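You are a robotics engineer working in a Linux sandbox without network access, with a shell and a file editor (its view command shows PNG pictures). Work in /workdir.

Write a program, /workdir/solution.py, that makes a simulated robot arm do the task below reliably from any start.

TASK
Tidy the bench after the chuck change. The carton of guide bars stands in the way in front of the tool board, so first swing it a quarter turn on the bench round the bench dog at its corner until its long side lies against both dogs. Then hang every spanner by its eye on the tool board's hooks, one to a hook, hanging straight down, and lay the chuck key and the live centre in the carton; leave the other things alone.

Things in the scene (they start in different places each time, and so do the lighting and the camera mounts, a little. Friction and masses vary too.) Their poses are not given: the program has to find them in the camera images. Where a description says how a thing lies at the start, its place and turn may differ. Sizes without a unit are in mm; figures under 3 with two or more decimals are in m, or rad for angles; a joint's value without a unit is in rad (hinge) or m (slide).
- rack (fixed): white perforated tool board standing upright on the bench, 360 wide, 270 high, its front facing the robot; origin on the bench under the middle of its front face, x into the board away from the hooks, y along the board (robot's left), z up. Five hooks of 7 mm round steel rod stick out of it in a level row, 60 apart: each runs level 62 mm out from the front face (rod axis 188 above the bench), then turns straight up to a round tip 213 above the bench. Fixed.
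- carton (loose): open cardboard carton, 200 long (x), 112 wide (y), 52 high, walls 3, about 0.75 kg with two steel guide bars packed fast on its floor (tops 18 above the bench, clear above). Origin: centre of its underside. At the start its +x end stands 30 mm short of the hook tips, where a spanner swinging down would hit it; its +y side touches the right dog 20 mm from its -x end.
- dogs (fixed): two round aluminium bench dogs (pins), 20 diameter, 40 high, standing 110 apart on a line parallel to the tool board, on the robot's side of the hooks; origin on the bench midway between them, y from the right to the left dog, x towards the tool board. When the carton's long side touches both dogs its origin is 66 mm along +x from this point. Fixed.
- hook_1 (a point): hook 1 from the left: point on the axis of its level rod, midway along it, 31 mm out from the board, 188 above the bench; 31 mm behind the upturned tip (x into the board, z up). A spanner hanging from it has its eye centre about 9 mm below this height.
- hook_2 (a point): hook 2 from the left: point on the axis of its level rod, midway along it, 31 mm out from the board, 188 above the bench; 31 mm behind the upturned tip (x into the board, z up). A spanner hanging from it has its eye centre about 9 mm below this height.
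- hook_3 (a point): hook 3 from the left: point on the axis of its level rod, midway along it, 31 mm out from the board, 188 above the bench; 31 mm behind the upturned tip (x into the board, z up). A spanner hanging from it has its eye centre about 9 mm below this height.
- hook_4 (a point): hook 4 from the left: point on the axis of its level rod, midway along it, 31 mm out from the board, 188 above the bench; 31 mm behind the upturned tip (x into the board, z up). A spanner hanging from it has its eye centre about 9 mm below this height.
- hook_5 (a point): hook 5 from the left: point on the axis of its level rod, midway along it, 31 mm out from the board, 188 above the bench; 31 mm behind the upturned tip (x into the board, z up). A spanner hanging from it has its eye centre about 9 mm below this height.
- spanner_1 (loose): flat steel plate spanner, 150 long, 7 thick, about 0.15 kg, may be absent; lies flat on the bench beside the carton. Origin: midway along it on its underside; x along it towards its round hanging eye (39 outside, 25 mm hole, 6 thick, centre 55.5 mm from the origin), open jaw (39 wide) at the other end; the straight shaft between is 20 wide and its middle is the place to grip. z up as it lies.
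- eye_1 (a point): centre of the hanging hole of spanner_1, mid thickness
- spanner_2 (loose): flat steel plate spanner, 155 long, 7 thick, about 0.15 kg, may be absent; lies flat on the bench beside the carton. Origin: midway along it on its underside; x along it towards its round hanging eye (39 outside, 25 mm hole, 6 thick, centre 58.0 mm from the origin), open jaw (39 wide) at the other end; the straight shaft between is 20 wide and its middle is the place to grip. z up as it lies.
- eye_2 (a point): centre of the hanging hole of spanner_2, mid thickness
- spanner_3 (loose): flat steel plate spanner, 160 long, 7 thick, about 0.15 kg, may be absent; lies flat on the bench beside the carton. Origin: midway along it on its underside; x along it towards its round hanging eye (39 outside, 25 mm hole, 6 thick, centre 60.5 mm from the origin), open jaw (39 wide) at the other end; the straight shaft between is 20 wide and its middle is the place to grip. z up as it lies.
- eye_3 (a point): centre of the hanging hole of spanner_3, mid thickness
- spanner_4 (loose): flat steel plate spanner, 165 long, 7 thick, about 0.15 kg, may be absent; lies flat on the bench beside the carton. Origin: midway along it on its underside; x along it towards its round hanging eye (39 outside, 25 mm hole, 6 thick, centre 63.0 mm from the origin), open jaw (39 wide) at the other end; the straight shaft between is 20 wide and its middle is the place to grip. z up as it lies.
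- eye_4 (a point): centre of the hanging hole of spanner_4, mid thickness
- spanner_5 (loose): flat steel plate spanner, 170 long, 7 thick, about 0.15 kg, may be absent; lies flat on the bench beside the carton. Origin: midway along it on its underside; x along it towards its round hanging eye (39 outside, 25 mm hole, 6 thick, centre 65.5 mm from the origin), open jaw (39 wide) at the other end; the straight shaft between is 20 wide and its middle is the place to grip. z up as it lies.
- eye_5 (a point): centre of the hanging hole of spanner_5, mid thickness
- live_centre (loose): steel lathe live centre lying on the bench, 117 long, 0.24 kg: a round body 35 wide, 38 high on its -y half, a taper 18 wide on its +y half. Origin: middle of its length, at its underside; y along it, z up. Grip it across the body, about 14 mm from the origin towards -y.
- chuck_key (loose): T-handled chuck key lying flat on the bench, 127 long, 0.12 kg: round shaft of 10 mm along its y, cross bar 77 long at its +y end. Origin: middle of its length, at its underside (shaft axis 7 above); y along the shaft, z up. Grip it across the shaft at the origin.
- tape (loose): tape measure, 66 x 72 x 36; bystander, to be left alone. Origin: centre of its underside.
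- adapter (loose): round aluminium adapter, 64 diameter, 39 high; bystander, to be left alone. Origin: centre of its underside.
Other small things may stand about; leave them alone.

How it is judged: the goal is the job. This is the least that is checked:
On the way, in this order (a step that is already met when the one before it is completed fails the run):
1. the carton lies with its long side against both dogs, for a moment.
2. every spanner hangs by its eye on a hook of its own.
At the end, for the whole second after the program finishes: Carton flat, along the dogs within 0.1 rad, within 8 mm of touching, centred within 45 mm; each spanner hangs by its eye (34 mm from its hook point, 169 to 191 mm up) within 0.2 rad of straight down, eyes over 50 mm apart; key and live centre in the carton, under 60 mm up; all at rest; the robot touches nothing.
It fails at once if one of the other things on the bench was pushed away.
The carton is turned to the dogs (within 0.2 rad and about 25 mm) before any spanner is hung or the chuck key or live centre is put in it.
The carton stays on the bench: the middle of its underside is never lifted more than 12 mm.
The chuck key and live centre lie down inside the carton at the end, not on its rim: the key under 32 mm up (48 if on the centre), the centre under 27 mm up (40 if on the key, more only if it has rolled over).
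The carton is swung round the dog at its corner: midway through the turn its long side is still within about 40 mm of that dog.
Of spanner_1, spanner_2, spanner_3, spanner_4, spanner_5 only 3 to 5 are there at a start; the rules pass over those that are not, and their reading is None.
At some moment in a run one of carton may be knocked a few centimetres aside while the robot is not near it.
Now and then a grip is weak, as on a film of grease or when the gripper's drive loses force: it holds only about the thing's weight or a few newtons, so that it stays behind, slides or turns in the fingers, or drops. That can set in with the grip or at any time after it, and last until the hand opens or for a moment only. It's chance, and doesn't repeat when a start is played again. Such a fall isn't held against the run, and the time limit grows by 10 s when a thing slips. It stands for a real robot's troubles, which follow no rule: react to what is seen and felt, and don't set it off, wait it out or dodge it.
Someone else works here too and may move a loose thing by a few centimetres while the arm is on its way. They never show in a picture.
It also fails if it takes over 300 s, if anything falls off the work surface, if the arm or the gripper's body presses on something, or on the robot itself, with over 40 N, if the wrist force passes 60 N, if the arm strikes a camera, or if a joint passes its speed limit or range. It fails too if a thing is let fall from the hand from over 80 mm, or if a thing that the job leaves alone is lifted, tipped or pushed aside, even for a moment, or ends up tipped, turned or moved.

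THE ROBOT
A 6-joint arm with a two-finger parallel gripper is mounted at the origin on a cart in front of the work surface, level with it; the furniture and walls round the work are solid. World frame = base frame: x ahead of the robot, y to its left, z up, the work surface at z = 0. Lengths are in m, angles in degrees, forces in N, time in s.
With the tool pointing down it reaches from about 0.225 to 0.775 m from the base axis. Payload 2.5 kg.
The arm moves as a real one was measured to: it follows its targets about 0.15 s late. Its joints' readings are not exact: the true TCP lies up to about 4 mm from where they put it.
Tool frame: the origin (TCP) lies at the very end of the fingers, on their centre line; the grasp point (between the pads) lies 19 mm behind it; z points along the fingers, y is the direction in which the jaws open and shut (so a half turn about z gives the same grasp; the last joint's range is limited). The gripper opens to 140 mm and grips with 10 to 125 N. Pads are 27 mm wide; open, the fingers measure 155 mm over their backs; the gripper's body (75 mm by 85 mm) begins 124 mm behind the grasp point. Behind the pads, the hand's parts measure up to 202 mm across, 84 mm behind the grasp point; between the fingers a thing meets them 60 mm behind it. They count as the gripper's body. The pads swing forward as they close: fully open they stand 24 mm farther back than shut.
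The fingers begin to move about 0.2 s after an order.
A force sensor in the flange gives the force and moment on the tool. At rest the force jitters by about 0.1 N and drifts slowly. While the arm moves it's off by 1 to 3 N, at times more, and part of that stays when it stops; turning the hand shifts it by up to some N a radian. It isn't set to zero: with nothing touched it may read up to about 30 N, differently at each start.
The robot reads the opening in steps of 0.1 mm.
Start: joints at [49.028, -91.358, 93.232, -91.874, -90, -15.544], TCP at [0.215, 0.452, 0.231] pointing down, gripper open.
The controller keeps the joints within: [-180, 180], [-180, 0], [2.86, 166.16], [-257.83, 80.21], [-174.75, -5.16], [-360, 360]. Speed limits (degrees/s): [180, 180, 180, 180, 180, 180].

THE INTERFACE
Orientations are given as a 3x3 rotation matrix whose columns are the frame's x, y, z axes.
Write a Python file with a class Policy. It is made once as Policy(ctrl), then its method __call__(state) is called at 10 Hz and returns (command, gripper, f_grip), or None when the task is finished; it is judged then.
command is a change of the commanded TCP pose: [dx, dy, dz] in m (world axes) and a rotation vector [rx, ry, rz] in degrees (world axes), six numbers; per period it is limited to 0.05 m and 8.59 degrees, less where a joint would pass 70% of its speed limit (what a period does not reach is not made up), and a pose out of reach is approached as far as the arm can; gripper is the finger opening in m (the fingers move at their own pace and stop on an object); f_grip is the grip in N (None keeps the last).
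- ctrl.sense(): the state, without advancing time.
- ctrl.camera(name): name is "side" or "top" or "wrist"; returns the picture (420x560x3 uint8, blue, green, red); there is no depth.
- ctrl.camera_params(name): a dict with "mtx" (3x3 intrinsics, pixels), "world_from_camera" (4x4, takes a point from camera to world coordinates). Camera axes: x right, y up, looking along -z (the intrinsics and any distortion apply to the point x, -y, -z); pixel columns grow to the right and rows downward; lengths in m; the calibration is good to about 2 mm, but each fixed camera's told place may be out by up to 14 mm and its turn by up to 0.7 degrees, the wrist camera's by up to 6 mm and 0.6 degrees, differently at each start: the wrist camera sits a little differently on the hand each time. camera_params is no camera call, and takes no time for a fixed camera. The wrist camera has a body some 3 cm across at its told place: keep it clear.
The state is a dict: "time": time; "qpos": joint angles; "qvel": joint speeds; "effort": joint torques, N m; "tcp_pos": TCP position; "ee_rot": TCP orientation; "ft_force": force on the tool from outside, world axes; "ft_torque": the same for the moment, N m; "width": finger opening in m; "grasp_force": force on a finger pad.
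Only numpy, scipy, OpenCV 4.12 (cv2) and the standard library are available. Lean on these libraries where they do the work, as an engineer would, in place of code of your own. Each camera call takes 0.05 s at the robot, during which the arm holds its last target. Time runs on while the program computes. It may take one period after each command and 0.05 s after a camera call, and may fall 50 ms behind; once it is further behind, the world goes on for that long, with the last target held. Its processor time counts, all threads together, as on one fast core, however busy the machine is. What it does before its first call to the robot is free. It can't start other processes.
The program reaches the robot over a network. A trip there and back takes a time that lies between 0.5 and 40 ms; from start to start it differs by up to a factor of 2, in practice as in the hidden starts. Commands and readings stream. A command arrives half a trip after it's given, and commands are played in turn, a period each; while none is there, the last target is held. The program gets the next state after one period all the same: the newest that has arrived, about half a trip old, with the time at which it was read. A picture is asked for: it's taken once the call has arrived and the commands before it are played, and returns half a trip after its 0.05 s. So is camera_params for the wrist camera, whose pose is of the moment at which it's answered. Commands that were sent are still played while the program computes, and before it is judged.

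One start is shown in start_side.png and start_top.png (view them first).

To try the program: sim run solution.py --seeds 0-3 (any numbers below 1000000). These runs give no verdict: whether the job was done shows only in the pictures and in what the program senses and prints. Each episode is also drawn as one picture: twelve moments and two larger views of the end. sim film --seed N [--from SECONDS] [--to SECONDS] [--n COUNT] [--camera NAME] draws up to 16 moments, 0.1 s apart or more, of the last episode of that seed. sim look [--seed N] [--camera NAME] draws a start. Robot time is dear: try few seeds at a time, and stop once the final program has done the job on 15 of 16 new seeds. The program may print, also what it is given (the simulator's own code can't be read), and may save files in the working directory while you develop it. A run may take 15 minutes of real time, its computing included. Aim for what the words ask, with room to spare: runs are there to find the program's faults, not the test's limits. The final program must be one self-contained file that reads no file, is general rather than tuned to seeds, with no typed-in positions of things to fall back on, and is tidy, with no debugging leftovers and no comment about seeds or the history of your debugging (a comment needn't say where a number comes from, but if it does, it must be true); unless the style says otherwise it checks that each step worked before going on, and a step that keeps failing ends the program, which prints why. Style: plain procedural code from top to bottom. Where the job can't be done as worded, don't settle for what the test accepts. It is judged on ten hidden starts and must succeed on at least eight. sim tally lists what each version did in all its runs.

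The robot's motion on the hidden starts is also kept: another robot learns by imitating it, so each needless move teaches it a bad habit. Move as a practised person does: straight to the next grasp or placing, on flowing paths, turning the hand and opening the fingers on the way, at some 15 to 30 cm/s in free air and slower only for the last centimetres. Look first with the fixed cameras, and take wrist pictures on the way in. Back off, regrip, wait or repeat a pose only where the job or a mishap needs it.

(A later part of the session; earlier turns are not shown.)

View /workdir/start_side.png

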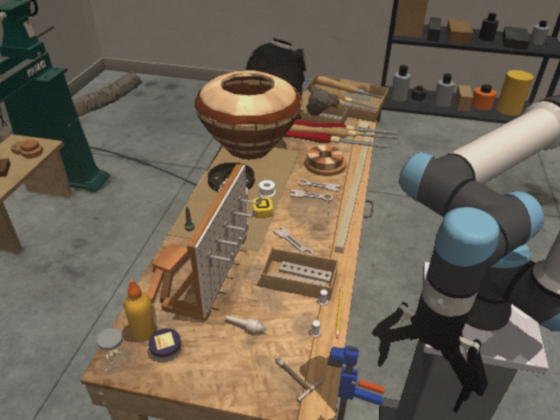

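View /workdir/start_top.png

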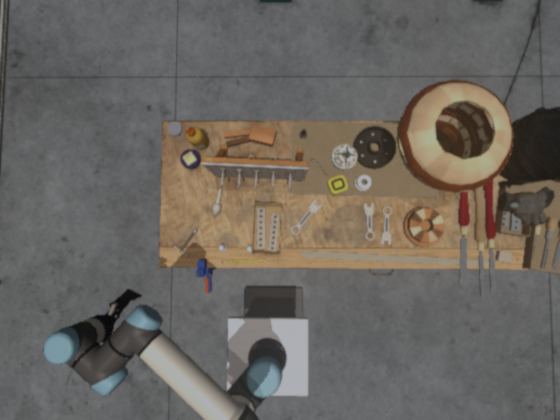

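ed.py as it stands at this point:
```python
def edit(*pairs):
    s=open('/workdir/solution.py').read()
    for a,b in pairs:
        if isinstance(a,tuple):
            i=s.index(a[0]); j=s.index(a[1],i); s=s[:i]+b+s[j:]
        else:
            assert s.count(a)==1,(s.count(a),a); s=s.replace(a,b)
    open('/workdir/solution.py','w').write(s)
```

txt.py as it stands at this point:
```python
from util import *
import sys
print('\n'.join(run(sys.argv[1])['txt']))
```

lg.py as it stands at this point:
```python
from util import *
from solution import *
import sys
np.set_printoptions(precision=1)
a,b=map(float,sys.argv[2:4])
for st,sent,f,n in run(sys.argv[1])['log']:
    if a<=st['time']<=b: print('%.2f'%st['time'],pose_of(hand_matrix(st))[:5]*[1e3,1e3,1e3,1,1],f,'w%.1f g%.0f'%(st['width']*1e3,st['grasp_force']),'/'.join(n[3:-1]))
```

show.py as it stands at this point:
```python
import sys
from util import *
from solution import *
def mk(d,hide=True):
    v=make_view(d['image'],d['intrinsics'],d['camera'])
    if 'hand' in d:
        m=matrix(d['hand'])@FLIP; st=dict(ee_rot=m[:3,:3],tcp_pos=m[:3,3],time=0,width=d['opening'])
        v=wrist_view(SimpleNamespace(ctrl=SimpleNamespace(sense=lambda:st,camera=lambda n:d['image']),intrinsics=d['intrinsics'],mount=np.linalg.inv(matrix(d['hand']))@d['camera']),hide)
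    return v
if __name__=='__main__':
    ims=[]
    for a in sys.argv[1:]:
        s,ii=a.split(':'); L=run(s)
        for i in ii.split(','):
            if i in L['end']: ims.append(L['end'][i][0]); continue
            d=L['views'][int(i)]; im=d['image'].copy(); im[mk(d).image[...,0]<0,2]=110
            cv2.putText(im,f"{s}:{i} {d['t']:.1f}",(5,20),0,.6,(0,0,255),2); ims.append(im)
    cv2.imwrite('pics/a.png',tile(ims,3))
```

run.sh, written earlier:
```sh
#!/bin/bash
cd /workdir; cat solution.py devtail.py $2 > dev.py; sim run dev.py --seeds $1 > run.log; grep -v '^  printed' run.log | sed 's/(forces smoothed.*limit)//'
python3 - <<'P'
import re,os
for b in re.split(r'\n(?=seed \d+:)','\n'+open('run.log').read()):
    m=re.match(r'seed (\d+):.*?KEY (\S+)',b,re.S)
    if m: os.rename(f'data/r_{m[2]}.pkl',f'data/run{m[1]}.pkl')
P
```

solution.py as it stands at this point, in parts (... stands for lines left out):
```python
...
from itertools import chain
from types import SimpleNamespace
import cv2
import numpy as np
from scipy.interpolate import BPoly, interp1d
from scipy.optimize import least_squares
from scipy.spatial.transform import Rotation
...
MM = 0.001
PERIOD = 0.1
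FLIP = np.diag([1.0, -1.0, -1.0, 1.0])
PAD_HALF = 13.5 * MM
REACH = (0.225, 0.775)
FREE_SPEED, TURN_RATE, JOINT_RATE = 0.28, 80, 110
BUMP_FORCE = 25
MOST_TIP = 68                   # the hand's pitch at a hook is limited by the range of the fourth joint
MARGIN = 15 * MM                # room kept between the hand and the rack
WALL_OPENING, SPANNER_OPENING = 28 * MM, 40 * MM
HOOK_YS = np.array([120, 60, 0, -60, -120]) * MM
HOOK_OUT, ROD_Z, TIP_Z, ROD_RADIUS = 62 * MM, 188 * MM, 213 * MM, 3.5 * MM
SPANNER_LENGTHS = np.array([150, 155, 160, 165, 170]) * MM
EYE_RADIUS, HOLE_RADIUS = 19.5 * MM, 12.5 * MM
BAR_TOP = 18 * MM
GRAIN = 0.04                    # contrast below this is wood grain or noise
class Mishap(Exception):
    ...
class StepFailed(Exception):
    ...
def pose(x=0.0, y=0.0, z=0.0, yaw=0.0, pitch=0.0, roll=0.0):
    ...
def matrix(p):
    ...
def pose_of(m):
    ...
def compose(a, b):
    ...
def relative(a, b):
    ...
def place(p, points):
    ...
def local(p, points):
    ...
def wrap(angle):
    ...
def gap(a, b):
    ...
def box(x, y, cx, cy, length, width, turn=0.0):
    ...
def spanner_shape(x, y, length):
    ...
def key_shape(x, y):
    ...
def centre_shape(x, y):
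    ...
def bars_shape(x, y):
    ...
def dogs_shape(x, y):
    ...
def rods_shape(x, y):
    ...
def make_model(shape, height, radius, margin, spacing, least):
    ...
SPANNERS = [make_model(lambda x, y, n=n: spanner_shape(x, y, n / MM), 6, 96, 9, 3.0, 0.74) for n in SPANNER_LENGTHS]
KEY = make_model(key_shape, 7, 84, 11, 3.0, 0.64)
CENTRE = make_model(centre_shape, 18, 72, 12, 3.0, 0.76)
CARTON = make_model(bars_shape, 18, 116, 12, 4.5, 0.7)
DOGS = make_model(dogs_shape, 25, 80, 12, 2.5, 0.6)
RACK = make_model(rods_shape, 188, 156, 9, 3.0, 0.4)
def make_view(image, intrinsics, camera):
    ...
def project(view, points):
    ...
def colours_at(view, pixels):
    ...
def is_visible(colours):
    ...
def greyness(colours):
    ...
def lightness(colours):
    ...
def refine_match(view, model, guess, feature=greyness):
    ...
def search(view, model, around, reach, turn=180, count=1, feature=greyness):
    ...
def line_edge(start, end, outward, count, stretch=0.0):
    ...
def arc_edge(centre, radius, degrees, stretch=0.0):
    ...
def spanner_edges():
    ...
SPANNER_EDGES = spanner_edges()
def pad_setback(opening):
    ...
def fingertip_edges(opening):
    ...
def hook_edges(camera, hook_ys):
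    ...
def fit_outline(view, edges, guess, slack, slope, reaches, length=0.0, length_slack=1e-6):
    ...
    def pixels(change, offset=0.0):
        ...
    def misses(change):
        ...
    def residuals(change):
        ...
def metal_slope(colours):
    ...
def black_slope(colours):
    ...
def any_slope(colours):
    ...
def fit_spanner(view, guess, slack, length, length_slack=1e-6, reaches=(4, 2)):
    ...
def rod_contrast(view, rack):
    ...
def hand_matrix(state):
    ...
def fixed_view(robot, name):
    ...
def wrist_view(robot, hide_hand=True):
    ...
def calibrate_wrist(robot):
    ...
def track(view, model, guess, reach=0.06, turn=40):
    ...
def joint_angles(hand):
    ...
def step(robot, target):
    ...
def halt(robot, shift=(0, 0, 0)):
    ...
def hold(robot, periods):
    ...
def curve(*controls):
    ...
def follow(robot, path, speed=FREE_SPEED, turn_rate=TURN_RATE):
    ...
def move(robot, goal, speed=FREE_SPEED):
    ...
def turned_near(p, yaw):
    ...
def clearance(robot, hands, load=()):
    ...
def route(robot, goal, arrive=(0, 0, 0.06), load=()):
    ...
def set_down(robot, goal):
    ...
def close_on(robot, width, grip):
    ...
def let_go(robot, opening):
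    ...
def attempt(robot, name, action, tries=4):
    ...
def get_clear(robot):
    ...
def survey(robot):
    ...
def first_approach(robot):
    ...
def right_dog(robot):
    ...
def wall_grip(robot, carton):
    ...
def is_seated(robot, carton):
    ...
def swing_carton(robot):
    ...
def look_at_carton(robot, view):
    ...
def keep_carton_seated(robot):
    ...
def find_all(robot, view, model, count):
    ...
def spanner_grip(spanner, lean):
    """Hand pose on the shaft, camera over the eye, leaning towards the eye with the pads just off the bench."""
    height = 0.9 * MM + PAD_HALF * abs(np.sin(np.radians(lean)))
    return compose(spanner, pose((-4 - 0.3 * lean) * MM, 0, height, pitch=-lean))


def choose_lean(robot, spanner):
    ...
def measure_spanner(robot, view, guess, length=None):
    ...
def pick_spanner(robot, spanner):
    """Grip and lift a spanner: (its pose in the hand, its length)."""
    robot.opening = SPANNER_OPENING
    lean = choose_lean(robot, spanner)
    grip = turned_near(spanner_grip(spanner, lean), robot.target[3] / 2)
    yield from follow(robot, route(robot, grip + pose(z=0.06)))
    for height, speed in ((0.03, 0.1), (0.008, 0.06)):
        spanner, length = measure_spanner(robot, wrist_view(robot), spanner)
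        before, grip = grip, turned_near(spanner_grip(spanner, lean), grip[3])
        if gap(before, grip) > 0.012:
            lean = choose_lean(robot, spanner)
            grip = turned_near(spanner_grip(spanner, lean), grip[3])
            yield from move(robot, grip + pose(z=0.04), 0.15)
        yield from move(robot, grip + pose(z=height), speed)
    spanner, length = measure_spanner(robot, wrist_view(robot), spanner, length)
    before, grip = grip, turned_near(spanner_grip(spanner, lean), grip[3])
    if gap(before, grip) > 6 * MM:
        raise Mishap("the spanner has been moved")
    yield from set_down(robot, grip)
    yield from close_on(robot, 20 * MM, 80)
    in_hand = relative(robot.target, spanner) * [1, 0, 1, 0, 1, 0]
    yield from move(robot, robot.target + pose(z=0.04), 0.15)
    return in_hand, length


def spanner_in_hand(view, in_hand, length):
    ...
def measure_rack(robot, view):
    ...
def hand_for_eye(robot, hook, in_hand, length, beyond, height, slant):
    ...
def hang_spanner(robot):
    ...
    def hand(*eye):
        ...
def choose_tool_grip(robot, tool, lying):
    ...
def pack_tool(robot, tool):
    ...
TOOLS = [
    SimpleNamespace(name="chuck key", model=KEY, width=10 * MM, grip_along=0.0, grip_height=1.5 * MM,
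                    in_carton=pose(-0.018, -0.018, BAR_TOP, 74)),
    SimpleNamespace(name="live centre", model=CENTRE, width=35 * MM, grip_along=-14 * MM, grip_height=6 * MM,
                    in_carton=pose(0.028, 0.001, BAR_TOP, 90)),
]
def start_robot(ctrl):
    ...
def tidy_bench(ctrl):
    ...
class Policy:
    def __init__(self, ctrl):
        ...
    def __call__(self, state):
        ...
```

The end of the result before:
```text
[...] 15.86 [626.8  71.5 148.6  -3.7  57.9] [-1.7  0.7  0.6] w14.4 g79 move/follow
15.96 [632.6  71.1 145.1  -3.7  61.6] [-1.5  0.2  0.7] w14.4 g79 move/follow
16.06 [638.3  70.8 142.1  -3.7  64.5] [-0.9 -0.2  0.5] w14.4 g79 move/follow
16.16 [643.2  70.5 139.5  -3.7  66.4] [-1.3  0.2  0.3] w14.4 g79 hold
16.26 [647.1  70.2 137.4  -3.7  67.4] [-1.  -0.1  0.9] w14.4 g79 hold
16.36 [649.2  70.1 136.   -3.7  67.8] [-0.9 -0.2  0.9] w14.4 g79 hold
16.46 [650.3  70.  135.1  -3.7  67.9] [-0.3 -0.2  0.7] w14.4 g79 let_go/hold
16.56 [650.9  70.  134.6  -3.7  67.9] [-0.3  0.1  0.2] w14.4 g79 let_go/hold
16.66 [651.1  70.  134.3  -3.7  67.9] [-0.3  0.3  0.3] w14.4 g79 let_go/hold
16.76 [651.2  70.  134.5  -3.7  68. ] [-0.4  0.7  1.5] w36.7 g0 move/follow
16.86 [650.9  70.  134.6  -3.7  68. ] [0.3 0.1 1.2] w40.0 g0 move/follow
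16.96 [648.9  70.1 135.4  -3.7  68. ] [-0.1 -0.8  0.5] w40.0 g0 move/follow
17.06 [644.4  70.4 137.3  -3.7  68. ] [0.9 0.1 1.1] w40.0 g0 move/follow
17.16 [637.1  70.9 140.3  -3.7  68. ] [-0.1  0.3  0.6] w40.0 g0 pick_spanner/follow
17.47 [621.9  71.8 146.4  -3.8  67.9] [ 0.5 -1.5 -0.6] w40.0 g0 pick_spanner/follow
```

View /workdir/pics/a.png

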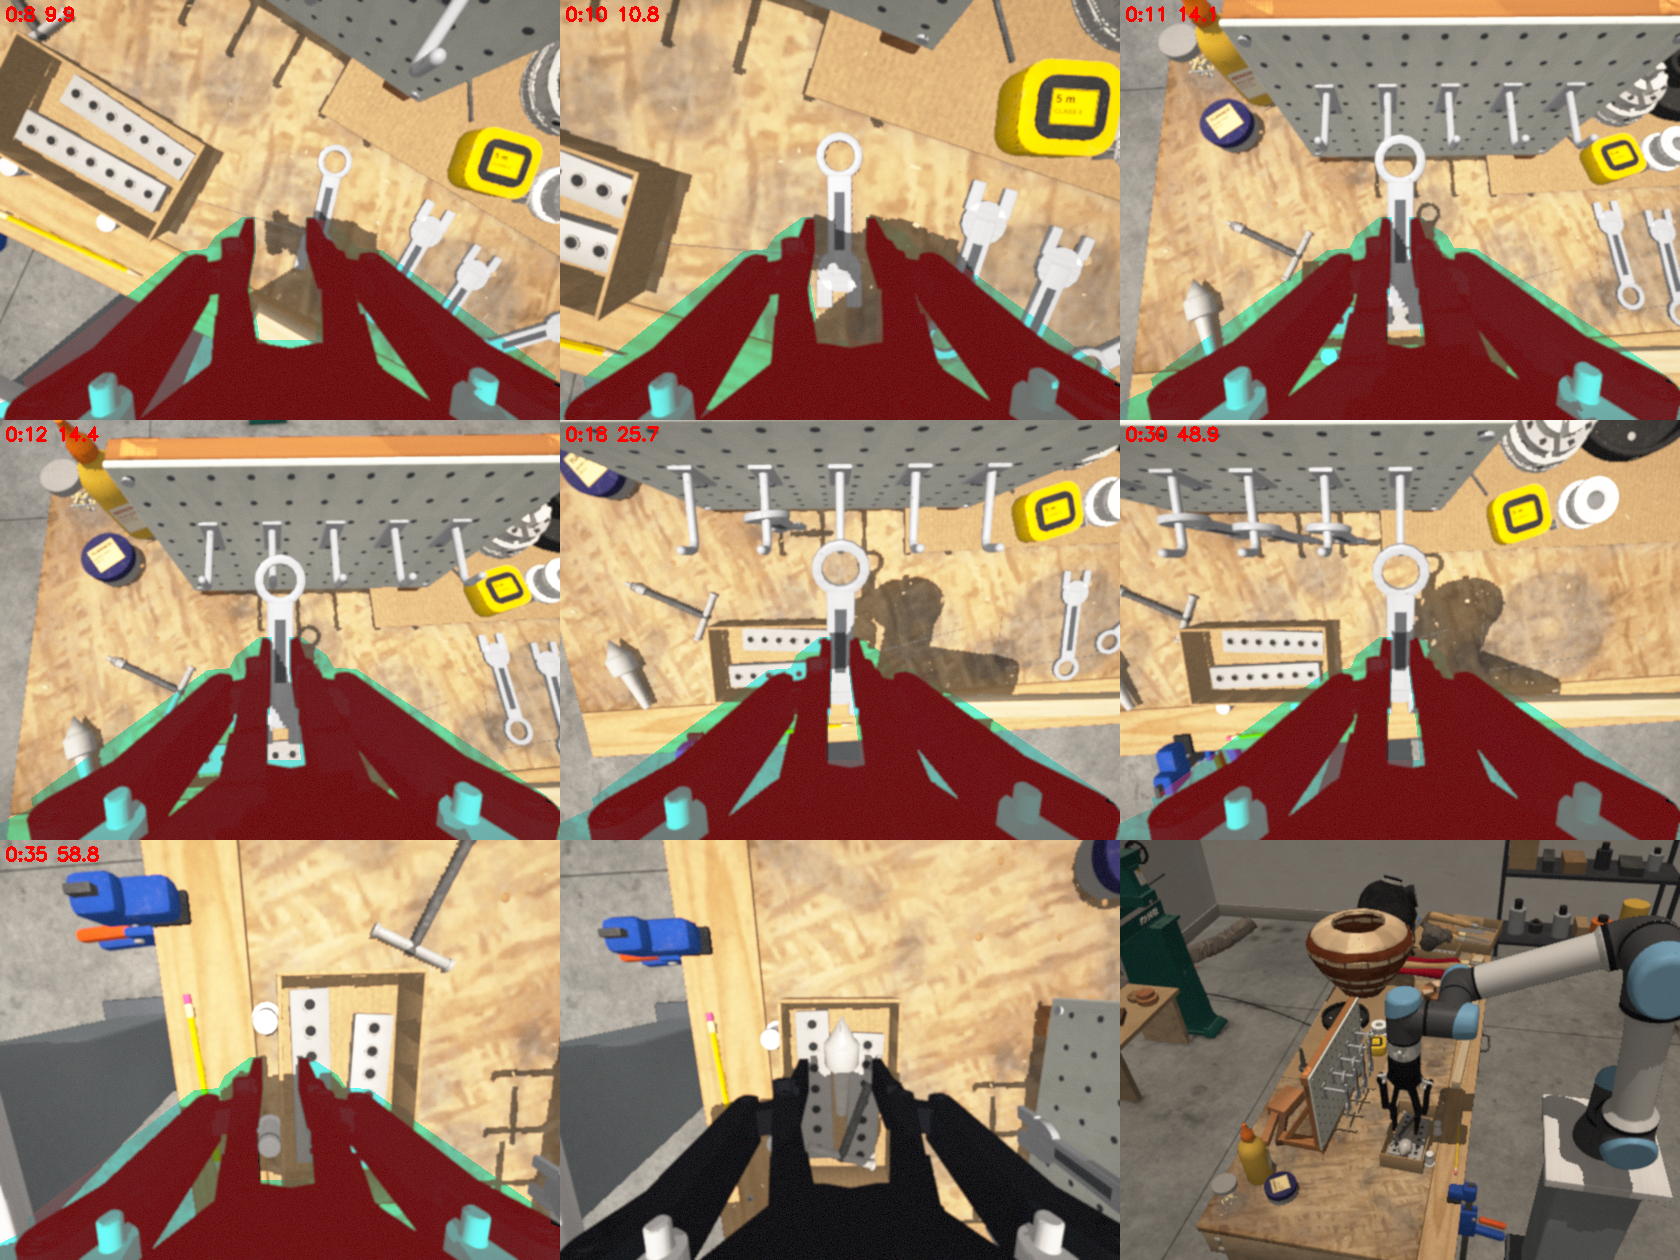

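```bash
cd /workdir; python3 - <<'E'
from ed import edit
edit(("close_on(robot, 20 * MM, 80)","close_on(robot, 20 * MM, 50)"),("(-4 - 0.3 * lean) * MM","-7 * MM * np.tanh(lean / 15)"))
E
cat > touch.py <<'E'
_sd=set_down
def set_down(robot,goal):
    if robot.held_width:
        yield from _sd(robot,goal); return
    yield from move(robot,goal+pose(z=.004),.025); yield from hold(robot,6)
    f0=robot.state['ft_force'][2]
    for i in range(40):
        yield from step(robot,robot.target-pose(z=.0003))
        if robot.state['ft_force'][2]-f0>3: break
    z=robot.state['tcp_pos'][2]; c=PAD_HALF*abs(np.sin(np.radians(goal[4])))
    print('touch',_f(goal),'open %.0f touch-goal %.1f bench %.1f rackz %.1f'%(robot.opening*1e3,(z-goal[2])*1e3,(z-c+pad_setback(robot.opening))*1e3,robot.rack[2]*1e3))
    halt(robot,(0,0,.002)); yield from hold(robot,4)
E
./run.sh 1-4 touch.py; for s in 1 2 3 4; do python3 txt.py $s | grep -E 'in_hand <|measure_rack|lean'; done
```

```text
seed 1: ran (23.22 s, 0.14 s of it while the program computed)
  peaks : {'wrist_N': 18.83, 'joint_speed': 0.24}
    8.2 s, swinging the carton: the carton does not lie against the dogs
    12.5 s, swinging the carton: the carton does not lie against the dogs
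    16.8 s, swinging the carton: the carton does not lie against the dogs
    21.0 s, swinging the carton: the carton does not lie against the dogs
    Stopped at 21.8 s: swinging the carton failed 4 times, last because the carton does not lie against the dogs
    KEY 0.495798 hung []
seed 2: ran (89.21 s, 1.14 s of it while the program computed)
  peaks : {'wrist_N': 10.61, 'joint_speed': 0.62}; upsets: ['spanner_1 was moved 19 mm at 23.1 s', 'carton knocked at 50.4 s']
    touch [ 526.5 -194.2    4.4   -4.2  -20.2   -0.1] open 40 touch-goal 1.2 bench 2.1 rackz 0.0
    touch [ 553.8 -264.     4.6 -176.1  -20.5    0. ] open 40 touch-goal 1.0 bench 2.0 rackz 2.4
    touch [ 524.1 -336.     4.8    2.8  -20.3   -0.1] open 40 touch-goal 1.3 bench 2.5 rackz 2.4
    touch [ 571.1 -450.7    5.3 -155.2  -20.3    0. ] open 40 touch-goal 0.9 bench 2.7 rackz 2.4
    58.5 s: the carton has been moved
    touch [466.3 321.5   1.5  12.    0.    0. ] open 38 touch-goal -0.1 bench 2.4 rackz 2.4
    touch [ 618.2  192.5    6.  -230.3    0.     0. ] open 63 touch-goal -6.6 bench 2.9 rackz 2.4
    KEY 0.489083 hung [1, 2, 3, 4]
seed 3: ran (69.44 s, 0.88 s of it while the program computed)
  peaks : {'wrist_N': 22.83, 'joint_speed': 0.62}; upsets: ['spanner_1 was moved 25 mm at 9.8 s', 'carton knocked at 41.7 s']
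    touch [ 540.2 -190.3    1.   163.1  -19.9    0.1] open 40 touch-goal 4.3 bench 1.8 rackz 0.0
    touch [ 513.6 -311.2    0.5   72.7  -19.7   -0. ] open 40 touch-goal 4.9 bench 2.0 rackz 1.7
    touch [ 527.6 -475.3    5.8  174.2  -20.5    0.1] open 40 touch-goal 0.4 bench 2.6 rackz 1.7
    touch [457.3 355.    1.5 -37.8   0.    0. ] open 38 touch-goal -0.0 bench 2.4 rackz 1.7
    touch [650.5 262.8   6.  -78.7   0.    0. ] open 63 touch-goal -6.3 bench 3.3 rackz 1.7
    KEY 0.503402 hung [2, 3, 4]
seed 4: ran (69.34 s, 1.62 s of it while the program computed)
  peaks : {'wrist_N': 40.4, 'joint_speed': 0.61}
    11.6 s, hanging a spanner: the hand met something
    touch [ 550.2 -333.2    0.5  178.2  -19.9    0.1] open 40 touch-goal 4.8 bench 1.8 rackz 0.0
    28.2 s, hanging a spanner: the hand met something
    touch [ 525.3 -406.8    1.5    6.3  -19.5   -0. ] open 40 touch-goal 4.4 bench 2.5 rackz 4.6
    43.2 s, hanging a spanner: the hand met something
    touch [ 536.6 -477.8    6.1  175.   -20.7    0.1] open 40 touch-goal 0.3 bench 2.7 rackz 4.6
    60.5 s, hanging a spanner: the hand met something
    64.2 s, packing the chuck key: the chuck key is not where it was
    65.5 s, packing the chuck key: the chuck key is not seen
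    66.3 s, packing the chuck key: the chuck key is not seen
    67.1 s, packing the chuck key: the chuck key is not seen
    Stopped at 67.9 s: packing the chuck key failed 4 times, last because the chuck key is not seen
    KEY 0.499629 hung [2, 3, 4]
seed 1 drawn, picture: /workdir/pics/film_33_1.png
seed 2 drawn, picture: /workdir/pics/film_33_2.png
seed 3 drawn, picture: /workdir/pics/film_33_3.png
seed 4 drawn, picture: /workdir/pics/film_33_4.png
4 run
8.6 v8 choose_lean <pick_spanner 20
16.2 v12 spanner_in_hand <hang_spanner [ 8.3 -0.1 -7.   0.3 19.4 -0.1]
16.2 v12 fit_outline <measure_rack (0.5433, [706.6   5.    2.9  -3.4   0.1  -0.5], 0.0000)
16.6 v13 spanner_in_hand <hang_spanner [ 7.8  0.  -6.5  0.1 18.  -0.1]
16.6 v13 fit_outline <measure_rack (0.5354, [705.9   4.8   2.4  -2.8   0.2  -0.6], 0.0000)
19.9 v14 choose_lean <pick_spanner 20
29.8 v18 spanner_in_hand <hang_spanner [ 7.6 -0.  -6.3  0.3 17.9 -0.1]
30.1 v19 spanner_in_hand <hang_spanner [ 7.6  0.  -6.4  0.2 18.1 -0.1]
33.4 v20 choose_lean <pick_spanner 20
41.6 v24 spanner_in_hand <hang_spanner [ 8.7  0.  -6.9  0.2 19.8 -0. ]
42.0 v25 spanner_in_hand <hang_spanner [ 8.5  0.  -7.4  0.1 19.9  0.1]
45.4 v26 choose_lean <pick_spanner 20
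54.8 v30 spanner_in_hand <hang_spanner [ 7.5  0.1 -6.5  0.1 18.   0. ]
55.1 v31 spanner_in_hand <hang_spanner [ 8.  -0.  -7.3  0.2 18.9 -0. ]
8.7 v7 choose_lean <pick_spanner 20
16.0 v11 spanner_in_hand <hang_spanner [10.2 -0.  -9.  -0.  20.9 -0. ]
16.0 v11 fit_outline <measure_rack (0.6693, [702.8   4.3   1.7   0.6   0.1  -0.1], 0.0000)
16.3 v12 spanner_in_hand <hang_spanner [10.2 -0.  -8.7 -0.  20.7 -0. ]
16.3 v12 fit_outline <measure_rack (0.6378, [702.2   4.2   1.7   0.4   0.2   0.1], 0.0000)
19.7 v13 choose_lean <pick_spanner 20
26.8 v17 spanner_in_hand <hang_spanner [10.5 -0.1 -8.8  0.1 20.6 -0.2]
27.2 v18 spanner_in_hand <hang_spanner [10.5  0.  -8.3 -0.1 21.1 -0.3]
30.6 v19 choose_lean <pick_spanner 20
40.8 v23 spanner_in_hand <hang_spanner [ 8.3  0.  -7.4 -0.  19.5 -0. ]
41.1 v24 spanner_in_hand <hang_spanner [ 8.4  0.1 -7.6 -0.1 19.3  0. ]
8.5 v7 choose_lean <pick_spanner 5
12.8 v11 choose_lean <pick_spanner 20
21.0 v15 spanner_in_hand <hang_spanner [10.3 -0.1 -8.4  0.1 20.7 -0.1]
21.0 v15 fit_outline <measure_rack (0.5118, [716.2  14.9   4.4  -5.3  -0.1   0.2], 0.0000)
21.4 v16 spanner_in_hand <hang_spanner [10.4 -0.2 -8.   0.1 21.1 -0.1]
21.4 v16 fit_outline <measure_rack (0.5433, [716.5  16.1   4.6  -4.7  -0.    0.4], 0.0000)
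24.7 v17 choose_lean <pick_spanner 10
29.4 v21 choose_lean <pick_spanner 20
36.1 v25 spanner_in_hand <hang_spanner [ 9.9 -0.  -8.6  0.  20.4 -0.1]
36.5 v26 spanner_in_hand <hang_spanner [ 9.8 -0.1 -8.1  0.1 20.2 -0.3]
39.9 v27 choose_lean <pick_spanner 10
44.4 v31 choose_lean <pick_spanner 20
53.7 v35 spanner_in_hand <hang_spanner [ 8.5 -0.1 -6.4  0.  19.8  0. ]
54.0 v36 spanner_in_hand <hang_spanner [ 8.4 -0.  -7.5  0.  19.6 -0.1]
57.4 v37 choose_lean <pick_spanner 5
```

```bash
cd /workdir; python3 txt.py 1 | head -12; python3 txt.py 3 | head -42;  python3 txt.py 4 | sed -n '1,20p;/^6[0-9]\./p'; python3 lg.py 1 6.5 8.2; python3 show.py 1:3,6,top 2:13 4:16,42,43,44,top
```

View /workdir/pics/a.png

```text
0.0 v1 fit_outline <calibrate_wrist (0.9737, [209.6 451.4 230.9  64.9  -0.    0. ], 0.0000)
1.4 v2 fit_outline <calibrate_wrist (1.0000, [331.9 280.4 202.   38.2   0.   -0. ], 0.0000)
1.7 v3 track <first_approach [425.2  90.7   0.    2.8   0.    0. ]
2.8 v4 track <look_at_carton [515.  -22.    0.    2.2   0.    0. ]
3.1 v5 track <look_at_carton [515.  -22.7   0.    2.8   0.    0. ]
8.2 v6 track <look_at_carton [496.4  90.2   0.   88.9   0.    0. ]
8.2 v6 is_seated <swing_carton False
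9.1 v7 track <look_at_carton [496.4  90.2   0.   88.3   0.    0. ]
9.5 v8 track <look_at_carton [496.4  90.2   0.   88.3   0.    0. ]
12.5 v9 track <look_at_carton [496.4  90.9   0.   88.9   0.    0. ]
12.5 v9 is_seated <swing_carton False
13.4 v10 track <look_at_carton [496.4  90.2   0.   88.3   0.    0. ]
0.0 v1 fit_outline <calibrate_wrist (1.0000, [214.7 451.9 233.6  64.7   0.    0. ], 0.0000)
1.4 v2 fit_outline <calibrate_wrist (1.0000, [334.2 253.4 200.2  35.9   0.   -0. ], 0.0000)
1.8 v3 track <first_approach [418.9  87.5   0.    0.3   0.    0. ]
3.0 v4 track <look_at_carton [501.  -42.    0.   -0.6   0.    0. ]
3.3 v5 track <look_at_carton [501.  -42.    0.   -0.6   0.    0. ]
8.7 v6 track <look_at_carton [484.9  87.1   0.   89.7   0.    0. ]
8.7 v6 is_seated <swing_carton True
8.7 v7 find_all <hang_spanner ([ 532.2 -180.     0.   163.5    0.     0. ], [ 521.2 -468.8    0.   174.4    0.     0. ], [ 529.9 -319.2    0.    72.8    0.     0. ])
8.7 v7 choose_lean <pick_spanner 20
10.1 v8 track <measure_spanner [ 529.2 -188.2    0.   162.8    0.     0. ]
10.1 v8 fit_outline <fit_spanner (0.6757, [ 531.4 -189.    -0.7  162.7   -0.1   -0.1], 0.1661)
10.1 v8 fit_outline <fit_spanner (0.7162, [ 530.9 -188.6    0.1  162.7   -0.4   -0.2], 0.1650)
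10.6 v9 track <measure_spanner [ 529.4 -187.1    0.1  163.4    0.     0. ]
10.6 v9 fit_outline <fit_spanner (0.9176, [ 532.9 -188.5   -2.6  163.    -0.1    0. ], 0.1675)
10.6 v9 fit_outline <fit_spanner (0.9405, [ 534.5 -189.    -5.3  163.     0.3    0.1], 0.1700)
11.1 v10 track <measure_spanner [ 530.7 -187.5   -5.3  163.     0.     0. ]
11.1 v10 fit_outline <fit_spanner (0.9405, [ 534.4 -188.6   -4.5  163.1    0.1    0.1], 0.1700)
16.0 v11 fit_outline <fit_spanner (0.7711, [552.5  11.5 212.8   1.8  20.7  -0. ], 0.1700)
16.0 v11 spanner_in_hand <hang_spanner [10.2 -0.  -9.  -0.  20.9 -0. ]
16.0 v11 fit_outline <measure_rack (0.6693, [702.8   4.3   1.7   0.6   0.1  -0.1], 0.0000)
16.3 v12 fit_outline <fit_spanner (0.7108, [567.8  11.3 211.3   0.3  20.5  -0.1], 0.1700)
16.3 v12 spanner_in_hand <hang_spanner [10.2 -0.  -8.7 -0.  20.7 -0. ]
16.3 v12 fit_outline <measure_rack (0.6378, [702.2   4.2   1.7   0.4   0.2   0.1], 0.0000)
19.7 v13 find_all <hang_spanner ([ 521.3 -468.8    0.   174.4    0.     0. ], [ 517.3 -298.5    0.    72.8    0.     0. ])
19.7 v13 choose_lean <pick_spanner 20
21.9 v14 track <measure_spanner [ 515.  -305.2    0.    72.8    0.     0. ]
21.9 v14 fit_outline <fit_spanner (0.9048, [ 515.  -303.7   -3.2   72.6   -0.     0. ], 0.1523)
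21.9 v14 fit_outline <fit_spanner (0.9048, [ 515.5 -302.5   -1.    72.6   -0.5    0. ], 0.1500)
22.3 v15 track <measure_spanner [ 514.8 -305.5   -1.    72.6    0.     0. ]
22.3 v15 fit_outline <fit_spanner (0.9634, [ 515.5 -304.1   -3.5   72.6    0.1   -0. ], 0.1530)
22.3 v15 fit_outline <fit_spanner (0.9634, [ 515.1 -305.3   -5.6   72.6    0.5   -0.1], 0.1550)
22.9 v16 track <measure_spanner [ 515.1 -306.8   -5.6   72.6    0.     0. ]
22.9 v16 fit_outline <fit_spanner (0.9146, [ 515.4 -305.3   -5.    72.7    0.3   -0. ], 0.1550)
26.8 v17 fit_outline <fit_spanner (0.7439, [555.9 -61.7 216.8   1.6  20.6  -0.2], 0.1550)
26.8 v17 spanner_in_hand <hang_spanner [10.5 -0.1 -8.8  0.1 20.6 -0.2]
27.2 v18 fit_outline <fit_spanner (0.7317, [572.4 -56.9 215.6   0.2  21.2  -0.2], 0.1550)
27.2 v18 spanner_in_hand <hang_spanner [10.5  0.  -8.3 -0.1 21.1 -0.3]
30.6 v19 find_all <hang_spanner ([ 521.3 -468.8    0.   174.4    0.     0. ])
30.6 v19 choose_lean <pick_spanner 20
33.6 v20 track <measure_spanner [ 516.8 -474.8    0.   174.4    0.     0. ]
33.6 v20 fit_outline <fit_spanner (0.8077, [ 521.6 -476.1   -0.8  173.9   -0.1   -0.1], 0.1708)
33.6 v20 fit_outline <fit_spanner (0.8182, [ 521.2 -475.9   -0.2  174.    -0.3   -0.1], 0.1700)
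0.0 v1 fit_outline <calibrate_wrist (0.9737, [215.3 453.  226.2  64.9   0.    0. ], 0.0000)
1.4 v2 fit_outline <calibrate_wrist (1.0000, [338.5 275.3 200.9  34.8   0.   -0. ], 0.0000)
1.7 v3 track <first_approach [446.4 101.8   0.   -3.6   0.    0. ]
2.9 v4 track <look_at_carton [523.  -20.5   0.   -3.9   0.    0. ]
3.2 v5 track <look_at_carton [523.  -20.5   0.   -3.9   0.    0. ]
8.5 v6 track <look_at_carton [512.2  96.    0.   85.6   0.    0. ]
8.5 v6 is_seated <swing_carton True
8.5 v7 find_all <hang_spanner ([ 523.8 -477.5    0.   174.4    0.     0. ], [ 536.3 -190.5    0.    30.4    0.     0. ], [ 528.5 -406.5    0.     5.6    0.     0. ], [ 534.8 -335.2    0.  -182.7    0.     0. ])
8.5 v7 choose_lean <pick_spanner 5
10.0 v8 track <measure_spanner [ 540.  -187.5    0.    31.     0.     0. ]
10.0 v8 fit_outline <fit_spanner (0.7125, [ 541.9 -187.5   -2.2   31.5   -0.1    0. ], 0.1561)
10.0 v8 fit_outline <fit_spanner (0.7375, [ 542.2 -186.9   -0.8   31.5   -0.3    0.1], 0.1550)
10.5 v9 track <measure_spanner [ 540.7 -186.9   -0.8   30.8    0.     0. ]
10.5 v9 fit_outline <fit_spanner (0.9703, [ 540.9 -187.1   -4.5   31.1   -0.2   -0. ], 0.1576)
10.5 v9 fit_outline <fit_spanner (0.9406, [ 539.9 -187.8   -8.2   31.1   -0.    -0. ], 0.1600)
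11.0 v10 track <measure_spanner [ 539.2 -187.8   -8.2   31.1    0.     0. ]
11.0 v10 fit_outline <fit_spanner (0.9596, [ 539.8 -187.6   -7.1   31.     0.    -0. ], 0.1600)
12.8 v11 find_all <hang_spanner ([ 523.8 -477.5    0.   174.4    0.     0. ], [ 528.5 -406.5    0.     5.6    0.     0. ], [ 534.8 -335.2    0.  -182.7    0.     0. ])
12.8 v11 choose_lean <pick_spanner 20
14.9 v12 track <measure_spanner [ 543.  -333.8    0.  -182.     0.     0. ]
60.1 v40 track <measure_spanner [ 539.1 -187.7   -8.4   31.1    0.     0. ]
60.1 v40 fit_outline <fit_spanner (0.9697, [ 539.9 -187.7   -7.2   31.1    0.1   -0. ], 0.1600)
61.7 v41 find_all <hang_spanner ()
61.7 v42 track <keep_carton_seated [512.2  88.5   0.   84.4   0.    0. ]
61.7 v42 is_seated <keep_carton_seated True
61.7 v43 find_all <pack_tool ([468.7 338.5   0.   56.5   0.    0. ])
61.7 v43 choose_tool_grip <pack_tool [  0.    0.    1.5 -90.    0.    0. ]
64.2 v44 track <pack_tool None
65.5 v45 find_all <pack_tool ()
66.3 v46 find_all <pack_tool ()
67.1 v47 find_all <pack_tool ()
6.55 [447.   76.8  30.1  84.2  -0. ] [ 1.4  2.4 -0.5] w1.5 g35 hold
6.65 [444.4  76.8  30.1  87.7  -0. ] [ 1.   1.2 -0.6] w1.5 g35 hold
6.75 [442.7  76.9  30.2  90.3   0. ] [ 5.2  3.1 -4.1] w1.5 g37 let_go/hold
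6.85 [441.9  76.9  30.2  91.8   0. ] [ 9.3  3.5 -7.4] w1.6 g45 let_go/hold
6.95 [441.7  76.9  30.3  92.4   0. ] [10.9  4.  -7.3] w1.6 g51 let_go/hold
7.05 [440.5  76.9  30.   92.7  -0. ] [-0.3  1.7 -0.2] w8.0 g0 
7.15 [440.4  76.9  30.   92.8   0. ] [-0.5  1.4  0.5] w8.0 g0 
7.25 [440.2  76.9  30.   92.8   0. ] [-0.8  1.   0.2] w8.0 g0 
7.35 [439.9  76.8  30.   92.8   0. ] [ 1.2  0.6 -0.8] w8.1 g1 
7.45 [439.4  76.8  30.1  92.8   0. ] [ 2.2  1.6 -1.7] w8.1 g2 
7.55 [438.7  76.8  30.2  92.8   0. ] [ 5.7  1.5 -4.7] w8.1 g4 
7.65 [438.1  76.8  30.3  92.8   0. ] [12.1  1.7 -8.6] w8.1 g7 hold
7.75 [437.9  76.8  30.4  92.8   0. ] [13.6  1.5 -9.8] w8.1 g8 hold
7.85 [438.7  76.8  30.3  92.8   0. ] [ 5.   1.9 -4.7] w8.1 g4 move/follow
7.95 [438.6  76.8  30.5  92.8   0. ] [-1.6 -0.   1.2] w27.3 g0 move/follow
8.05 [438.8  76.8  33.6  92.8   0. ] [-2.5  1.   0.2] w28.0 g0 move/follow
8.15 [439.   76.8  40.4  92.8   0. ] [-1.1  0.3  0.5] w28.0 g0 move/follow
```

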